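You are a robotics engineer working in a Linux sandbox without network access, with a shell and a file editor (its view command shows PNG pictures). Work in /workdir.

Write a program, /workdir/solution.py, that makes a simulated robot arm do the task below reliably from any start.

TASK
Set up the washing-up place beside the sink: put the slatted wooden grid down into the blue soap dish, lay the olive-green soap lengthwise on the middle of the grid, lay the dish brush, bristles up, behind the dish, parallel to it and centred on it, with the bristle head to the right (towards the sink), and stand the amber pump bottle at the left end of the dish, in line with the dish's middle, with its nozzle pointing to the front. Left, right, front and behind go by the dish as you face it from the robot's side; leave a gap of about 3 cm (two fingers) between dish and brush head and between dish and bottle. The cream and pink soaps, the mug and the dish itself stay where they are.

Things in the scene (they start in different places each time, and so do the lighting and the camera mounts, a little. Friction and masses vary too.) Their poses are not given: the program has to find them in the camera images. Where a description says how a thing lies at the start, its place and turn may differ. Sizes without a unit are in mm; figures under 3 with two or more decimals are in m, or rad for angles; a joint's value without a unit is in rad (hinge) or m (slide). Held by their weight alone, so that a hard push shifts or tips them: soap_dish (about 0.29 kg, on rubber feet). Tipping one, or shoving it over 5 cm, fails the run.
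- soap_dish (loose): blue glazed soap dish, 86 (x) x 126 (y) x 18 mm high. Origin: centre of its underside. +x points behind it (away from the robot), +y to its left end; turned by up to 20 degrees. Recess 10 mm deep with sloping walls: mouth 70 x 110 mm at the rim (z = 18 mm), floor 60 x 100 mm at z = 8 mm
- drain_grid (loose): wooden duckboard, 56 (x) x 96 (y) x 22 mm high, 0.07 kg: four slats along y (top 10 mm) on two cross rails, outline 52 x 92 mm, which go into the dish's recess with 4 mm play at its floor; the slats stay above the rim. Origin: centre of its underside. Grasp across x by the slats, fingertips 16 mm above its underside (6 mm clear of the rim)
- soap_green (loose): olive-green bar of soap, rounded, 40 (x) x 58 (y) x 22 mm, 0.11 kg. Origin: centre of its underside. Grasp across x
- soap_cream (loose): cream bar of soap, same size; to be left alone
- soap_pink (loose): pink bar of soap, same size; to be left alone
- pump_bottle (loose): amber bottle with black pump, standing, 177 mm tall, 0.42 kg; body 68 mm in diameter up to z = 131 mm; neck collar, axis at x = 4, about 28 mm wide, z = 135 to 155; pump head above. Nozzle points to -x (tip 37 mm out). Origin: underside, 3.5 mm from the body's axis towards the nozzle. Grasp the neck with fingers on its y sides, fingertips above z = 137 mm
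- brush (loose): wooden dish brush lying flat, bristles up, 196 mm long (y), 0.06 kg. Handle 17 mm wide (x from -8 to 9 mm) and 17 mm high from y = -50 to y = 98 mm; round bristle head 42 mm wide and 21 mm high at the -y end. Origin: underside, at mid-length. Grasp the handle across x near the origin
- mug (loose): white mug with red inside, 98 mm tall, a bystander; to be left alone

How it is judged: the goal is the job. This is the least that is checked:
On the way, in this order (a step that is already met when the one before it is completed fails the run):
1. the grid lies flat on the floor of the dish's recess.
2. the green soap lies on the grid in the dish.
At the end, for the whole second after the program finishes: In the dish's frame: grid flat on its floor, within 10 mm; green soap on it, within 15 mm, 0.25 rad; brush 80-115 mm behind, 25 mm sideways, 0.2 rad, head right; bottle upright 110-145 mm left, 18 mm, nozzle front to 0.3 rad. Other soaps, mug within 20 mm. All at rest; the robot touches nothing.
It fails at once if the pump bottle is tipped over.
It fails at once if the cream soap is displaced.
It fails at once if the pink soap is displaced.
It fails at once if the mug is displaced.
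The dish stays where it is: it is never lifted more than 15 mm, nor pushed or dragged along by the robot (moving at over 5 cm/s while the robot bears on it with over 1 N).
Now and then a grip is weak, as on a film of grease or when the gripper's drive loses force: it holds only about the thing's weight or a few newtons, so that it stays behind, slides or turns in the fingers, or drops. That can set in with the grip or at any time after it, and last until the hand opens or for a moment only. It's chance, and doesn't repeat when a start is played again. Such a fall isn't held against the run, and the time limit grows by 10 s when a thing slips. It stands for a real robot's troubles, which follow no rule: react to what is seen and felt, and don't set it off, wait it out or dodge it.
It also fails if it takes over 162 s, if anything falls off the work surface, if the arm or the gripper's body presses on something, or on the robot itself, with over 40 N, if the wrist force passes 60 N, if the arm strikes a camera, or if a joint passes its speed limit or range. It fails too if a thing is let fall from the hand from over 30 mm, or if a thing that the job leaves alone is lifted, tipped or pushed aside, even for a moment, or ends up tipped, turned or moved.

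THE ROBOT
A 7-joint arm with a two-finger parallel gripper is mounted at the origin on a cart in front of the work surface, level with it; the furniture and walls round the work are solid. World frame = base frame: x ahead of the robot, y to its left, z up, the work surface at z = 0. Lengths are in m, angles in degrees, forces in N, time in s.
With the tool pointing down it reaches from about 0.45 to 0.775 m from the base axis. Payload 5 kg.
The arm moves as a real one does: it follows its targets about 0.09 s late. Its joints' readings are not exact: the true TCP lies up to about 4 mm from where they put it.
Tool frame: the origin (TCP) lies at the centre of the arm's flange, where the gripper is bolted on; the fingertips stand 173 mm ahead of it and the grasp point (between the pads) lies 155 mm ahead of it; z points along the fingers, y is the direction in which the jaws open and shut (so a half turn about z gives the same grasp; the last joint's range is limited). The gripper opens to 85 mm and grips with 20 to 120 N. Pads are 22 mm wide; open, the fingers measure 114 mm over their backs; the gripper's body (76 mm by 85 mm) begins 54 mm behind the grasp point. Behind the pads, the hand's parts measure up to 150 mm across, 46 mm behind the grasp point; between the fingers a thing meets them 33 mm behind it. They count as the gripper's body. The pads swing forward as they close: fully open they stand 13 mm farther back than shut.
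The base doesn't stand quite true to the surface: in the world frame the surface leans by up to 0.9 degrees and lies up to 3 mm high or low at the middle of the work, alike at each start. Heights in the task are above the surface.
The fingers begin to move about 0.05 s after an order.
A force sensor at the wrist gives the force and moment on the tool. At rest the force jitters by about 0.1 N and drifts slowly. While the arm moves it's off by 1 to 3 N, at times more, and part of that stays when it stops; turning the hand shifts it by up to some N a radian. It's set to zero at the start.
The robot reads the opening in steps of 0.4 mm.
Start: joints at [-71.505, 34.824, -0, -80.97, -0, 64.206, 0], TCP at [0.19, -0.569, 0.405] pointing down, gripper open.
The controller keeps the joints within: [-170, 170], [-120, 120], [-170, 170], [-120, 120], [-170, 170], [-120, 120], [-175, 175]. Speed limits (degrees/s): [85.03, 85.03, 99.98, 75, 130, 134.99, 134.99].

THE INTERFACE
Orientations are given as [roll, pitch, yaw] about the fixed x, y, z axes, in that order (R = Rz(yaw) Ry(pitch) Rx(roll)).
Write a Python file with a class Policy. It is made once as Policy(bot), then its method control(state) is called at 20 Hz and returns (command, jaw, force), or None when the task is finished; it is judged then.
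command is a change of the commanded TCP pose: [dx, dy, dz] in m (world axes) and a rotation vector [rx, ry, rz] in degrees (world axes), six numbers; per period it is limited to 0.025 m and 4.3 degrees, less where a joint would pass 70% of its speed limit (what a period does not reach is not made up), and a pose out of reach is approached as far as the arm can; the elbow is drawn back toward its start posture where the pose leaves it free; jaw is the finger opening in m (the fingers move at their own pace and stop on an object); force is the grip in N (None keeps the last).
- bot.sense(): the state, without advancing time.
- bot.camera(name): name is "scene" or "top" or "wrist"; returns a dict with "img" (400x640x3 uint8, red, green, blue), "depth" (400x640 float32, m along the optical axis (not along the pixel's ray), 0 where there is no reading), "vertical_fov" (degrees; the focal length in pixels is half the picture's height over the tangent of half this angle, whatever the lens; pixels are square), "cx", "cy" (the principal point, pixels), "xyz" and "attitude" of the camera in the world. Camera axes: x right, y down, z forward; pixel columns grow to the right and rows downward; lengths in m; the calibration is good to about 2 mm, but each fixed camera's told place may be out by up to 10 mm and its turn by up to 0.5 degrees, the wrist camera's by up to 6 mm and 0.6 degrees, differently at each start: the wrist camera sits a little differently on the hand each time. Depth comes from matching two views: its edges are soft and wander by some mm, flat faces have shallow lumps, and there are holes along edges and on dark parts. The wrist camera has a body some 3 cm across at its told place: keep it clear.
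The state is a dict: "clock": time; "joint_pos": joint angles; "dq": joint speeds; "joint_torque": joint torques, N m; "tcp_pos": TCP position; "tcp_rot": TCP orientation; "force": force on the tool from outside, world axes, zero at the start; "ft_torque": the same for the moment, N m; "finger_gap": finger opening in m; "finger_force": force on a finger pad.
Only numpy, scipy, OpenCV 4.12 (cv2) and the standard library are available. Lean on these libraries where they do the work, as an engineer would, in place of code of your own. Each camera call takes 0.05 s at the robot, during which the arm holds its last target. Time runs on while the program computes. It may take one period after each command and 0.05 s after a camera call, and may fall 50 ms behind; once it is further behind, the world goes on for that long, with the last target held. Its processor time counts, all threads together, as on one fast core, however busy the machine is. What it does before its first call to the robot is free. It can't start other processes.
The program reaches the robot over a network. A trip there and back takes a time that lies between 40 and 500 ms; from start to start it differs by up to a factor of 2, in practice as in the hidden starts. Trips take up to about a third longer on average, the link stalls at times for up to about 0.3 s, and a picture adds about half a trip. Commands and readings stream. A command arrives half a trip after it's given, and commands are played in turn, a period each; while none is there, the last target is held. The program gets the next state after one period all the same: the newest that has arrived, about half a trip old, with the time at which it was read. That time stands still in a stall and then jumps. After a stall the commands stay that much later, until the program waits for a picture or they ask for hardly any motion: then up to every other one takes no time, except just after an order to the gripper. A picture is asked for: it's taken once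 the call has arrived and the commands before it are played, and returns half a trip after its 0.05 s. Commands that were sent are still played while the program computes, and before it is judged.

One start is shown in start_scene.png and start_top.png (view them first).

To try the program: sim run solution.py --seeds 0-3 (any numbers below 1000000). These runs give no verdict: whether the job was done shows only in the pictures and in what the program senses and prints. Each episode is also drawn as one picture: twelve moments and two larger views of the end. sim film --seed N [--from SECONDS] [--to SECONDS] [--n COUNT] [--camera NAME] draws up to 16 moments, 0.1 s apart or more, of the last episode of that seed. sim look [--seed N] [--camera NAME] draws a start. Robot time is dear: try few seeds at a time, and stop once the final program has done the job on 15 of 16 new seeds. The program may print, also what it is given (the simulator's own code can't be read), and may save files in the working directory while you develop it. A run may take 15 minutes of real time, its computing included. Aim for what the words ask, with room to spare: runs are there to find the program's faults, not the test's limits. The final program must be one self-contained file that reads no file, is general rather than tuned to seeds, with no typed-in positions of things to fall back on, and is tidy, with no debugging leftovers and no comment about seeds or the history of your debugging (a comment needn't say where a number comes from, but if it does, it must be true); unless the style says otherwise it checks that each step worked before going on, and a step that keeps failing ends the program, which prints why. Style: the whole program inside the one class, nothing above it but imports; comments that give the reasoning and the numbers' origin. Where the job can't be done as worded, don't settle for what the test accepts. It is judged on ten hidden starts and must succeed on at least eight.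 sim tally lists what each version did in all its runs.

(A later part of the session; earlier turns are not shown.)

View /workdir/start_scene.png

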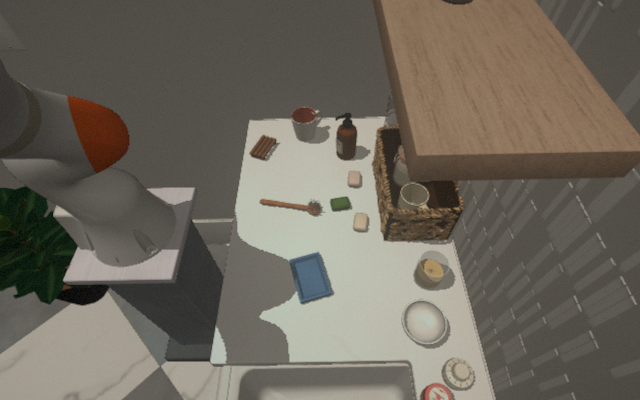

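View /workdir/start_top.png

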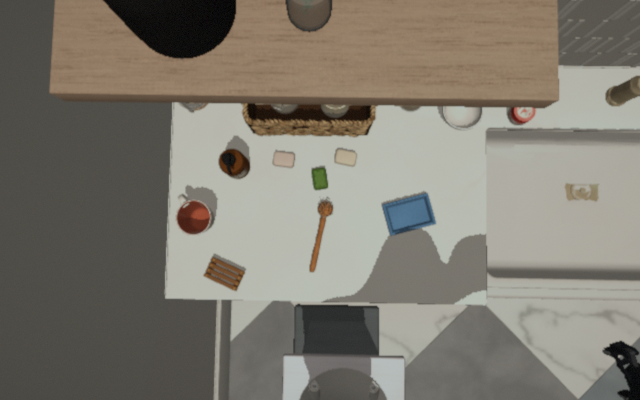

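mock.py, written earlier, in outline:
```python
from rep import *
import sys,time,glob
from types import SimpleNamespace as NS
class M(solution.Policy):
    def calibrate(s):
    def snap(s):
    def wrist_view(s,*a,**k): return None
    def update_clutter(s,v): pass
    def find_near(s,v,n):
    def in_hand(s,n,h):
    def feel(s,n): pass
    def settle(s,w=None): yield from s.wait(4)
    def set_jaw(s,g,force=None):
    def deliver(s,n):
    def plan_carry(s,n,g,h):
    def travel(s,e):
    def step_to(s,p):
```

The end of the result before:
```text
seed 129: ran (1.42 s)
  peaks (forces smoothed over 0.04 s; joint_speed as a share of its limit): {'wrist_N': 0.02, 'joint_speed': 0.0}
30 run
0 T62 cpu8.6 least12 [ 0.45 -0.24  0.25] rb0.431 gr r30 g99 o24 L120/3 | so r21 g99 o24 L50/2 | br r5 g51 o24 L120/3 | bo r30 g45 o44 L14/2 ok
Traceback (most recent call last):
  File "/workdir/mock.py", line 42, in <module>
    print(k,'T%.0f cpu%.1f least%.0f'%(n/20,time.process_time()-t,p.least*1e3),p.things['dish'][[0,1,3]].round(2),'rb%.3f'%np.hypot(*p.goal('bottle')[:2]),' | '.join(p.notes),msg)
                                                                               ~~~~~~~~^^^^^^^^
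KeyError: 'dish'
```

```bash
cd /workdir; python3 -c "
from mock import *
ims=[]
for k in range(30):
    p=make(k);p.adopt_pose()
    try: p.survey()
    except p.GiveUp as e: print(k,e,p.score,p.shelf)
    v=p.top_view();sc=[]
    im=p.bot.camera('top')['img'][...,::-1].copy()
    for n in p.things:
        p.find_from_top(v,n);sc.append(round(p.score,2))
        q=p.outline(n);r=(q-v.origin)@v.projection.T;r=(r[:,:2]/r[:,2:]).round().astype(int);im[r[::3,1],r[::3,0]]=(255,0,255)
    print(k,sc,np.array(p.shelf),v.ground.round(3))
    ims.append(im[90:310,160:500])
cv2.imwrite('d.png',np.vstack([np.hstack(ims[i:i+5]) for i in range(0,30,5)]))
"
```

View /workdir/d.png

```text
0 [0.91, 0.93, 0.83, 0.78, 0.86] [0.6728 0.5687] 0.002
1 the dish is nowhere to be seen lying as it should 0.0 (np.float64(0.6674941105609434), np.float64(0.5698603814750905))
1 [] [0.6675 0.5699] 0.003
2 the soap is nowhere to be seen lying as it should 0.21953365206718445 (np.float64(0.6823999794115517), np.float64(0.5697216890944911))
2 [0.91, 0.91] [0.6824 0.5697] 0.009
3 [0.92, 0.93, 0.84, 0.77, 0.94] [0.6731 0.57  ] -0.0
4 [0.95, 0.93, 0.85, 0.85, 0.9] [0.6628 0.5728] -0.009
5 [0.91, 0.94, 0.81, 0.77, 0.91] [0.6794 0.5689] 0.003
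6 [0.94, 0.93, 0.85, 0.73, 0.88] [0.6698 0.5697] 0.0
7 [0.91, 0.95, 0.84, 0.78, 0.91] [0.6711 0.5691] 0.001
8 [0.95, 0.93, 0.85, 0.83, 0.88] [0.6745 0.5744] -0.005
9 [0.93, 0.89, 0.8, 0.82, 0.92] [0.6667 0.5691] 0.005
10 [0.95, 0.91, 0.88, 0.77, 0.86] [0.6555 0.5708] 0.001
11 [0.93, 0.92, 0.87, 0.76, 0.91] [0.6732 0.5708] -0.001
12 [0.92, 0.91, 0.82, 0.81, 0.93] [0.6739 0.5685] 0.01
13 the soap is nowhere to be seen lying as it should 0.7494573593139648 (np.float64(0.6821851066750046), np.float64(0.5680139148721546))
13 [0.88, 0.87] [0.6822 0.568 ] 0.005
14 [0.92, 0.9, 0.85, 0.7, 0.81] [0.6673 0.5722] -0.002
15 [0.92, 0.94, 0.85, 0.84, 0.94] [0.6608 0.5736] -0.004
16 the dish is nowhere to be seen lying as it should 0.0 (np.float64(0.6671208776232682), np.float64(0.5693469441417018))
16 [] [0.6671 0.5693] 0.002
17 [0.94, 0.92, 0.82, 0.77, 0.86] [0.6671 0.5681] 0.008
18 [0.94, 0.93, 0.82, 0.76, 0.84] [0.6731 0.5721] 0.002
19 [0.91, 0.94, 0.84, 0.8, 0.9] [0.6686 0.5708] 0.003
20 [0.91, 0.92, 0.85, 0.83, 0.93] [0.6701 0.5701] -0.0
21 the soap is nowhere to be seen lying as it should 0.6695716977119446 (np.float64(0.6664840900405121), np.float64(0.5716885810981438))
21 [0.91, 0.89] [0.6665 0.5717] -0.002
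22 the dish is nowhere to be seen lying as it should 0.5147995948791504 (np.float64(0.6621081880528269), np.float64(0.5733997468605669))
22 [] [0.6621 0.5734] -0.004
23 [0.94, 0.94, 0.87, 0.75, 0.93] [0.6793 0.5698] 0.005
24 [0.92, 0.93, 0.81, 0.78, 0.86] [0.6864 0.5726] -0.003
25 the dish is nowhere to be seen lying as it should 0.0 (np.float64(0.6647717998985236), np.float64(0.5716731202942448))
25 [] [0.6648 0.5717] 0.009
26 [0.93, 0.91, 0.84, 0.8, 0.92] [0.6735 0.5687] 0.007
27 [0.93, 0.9, 0.74, 0.72, 0.56] [0.6773 0.5738] 0.0
28 [0.95, 0.95, 0.82, 0.75, 0.86] [0.6714 0.5739] -0.001
29 [0.94, 0.94, 0.84, 0.79, 0.88] [0.6672 0.5721] 0.006
```

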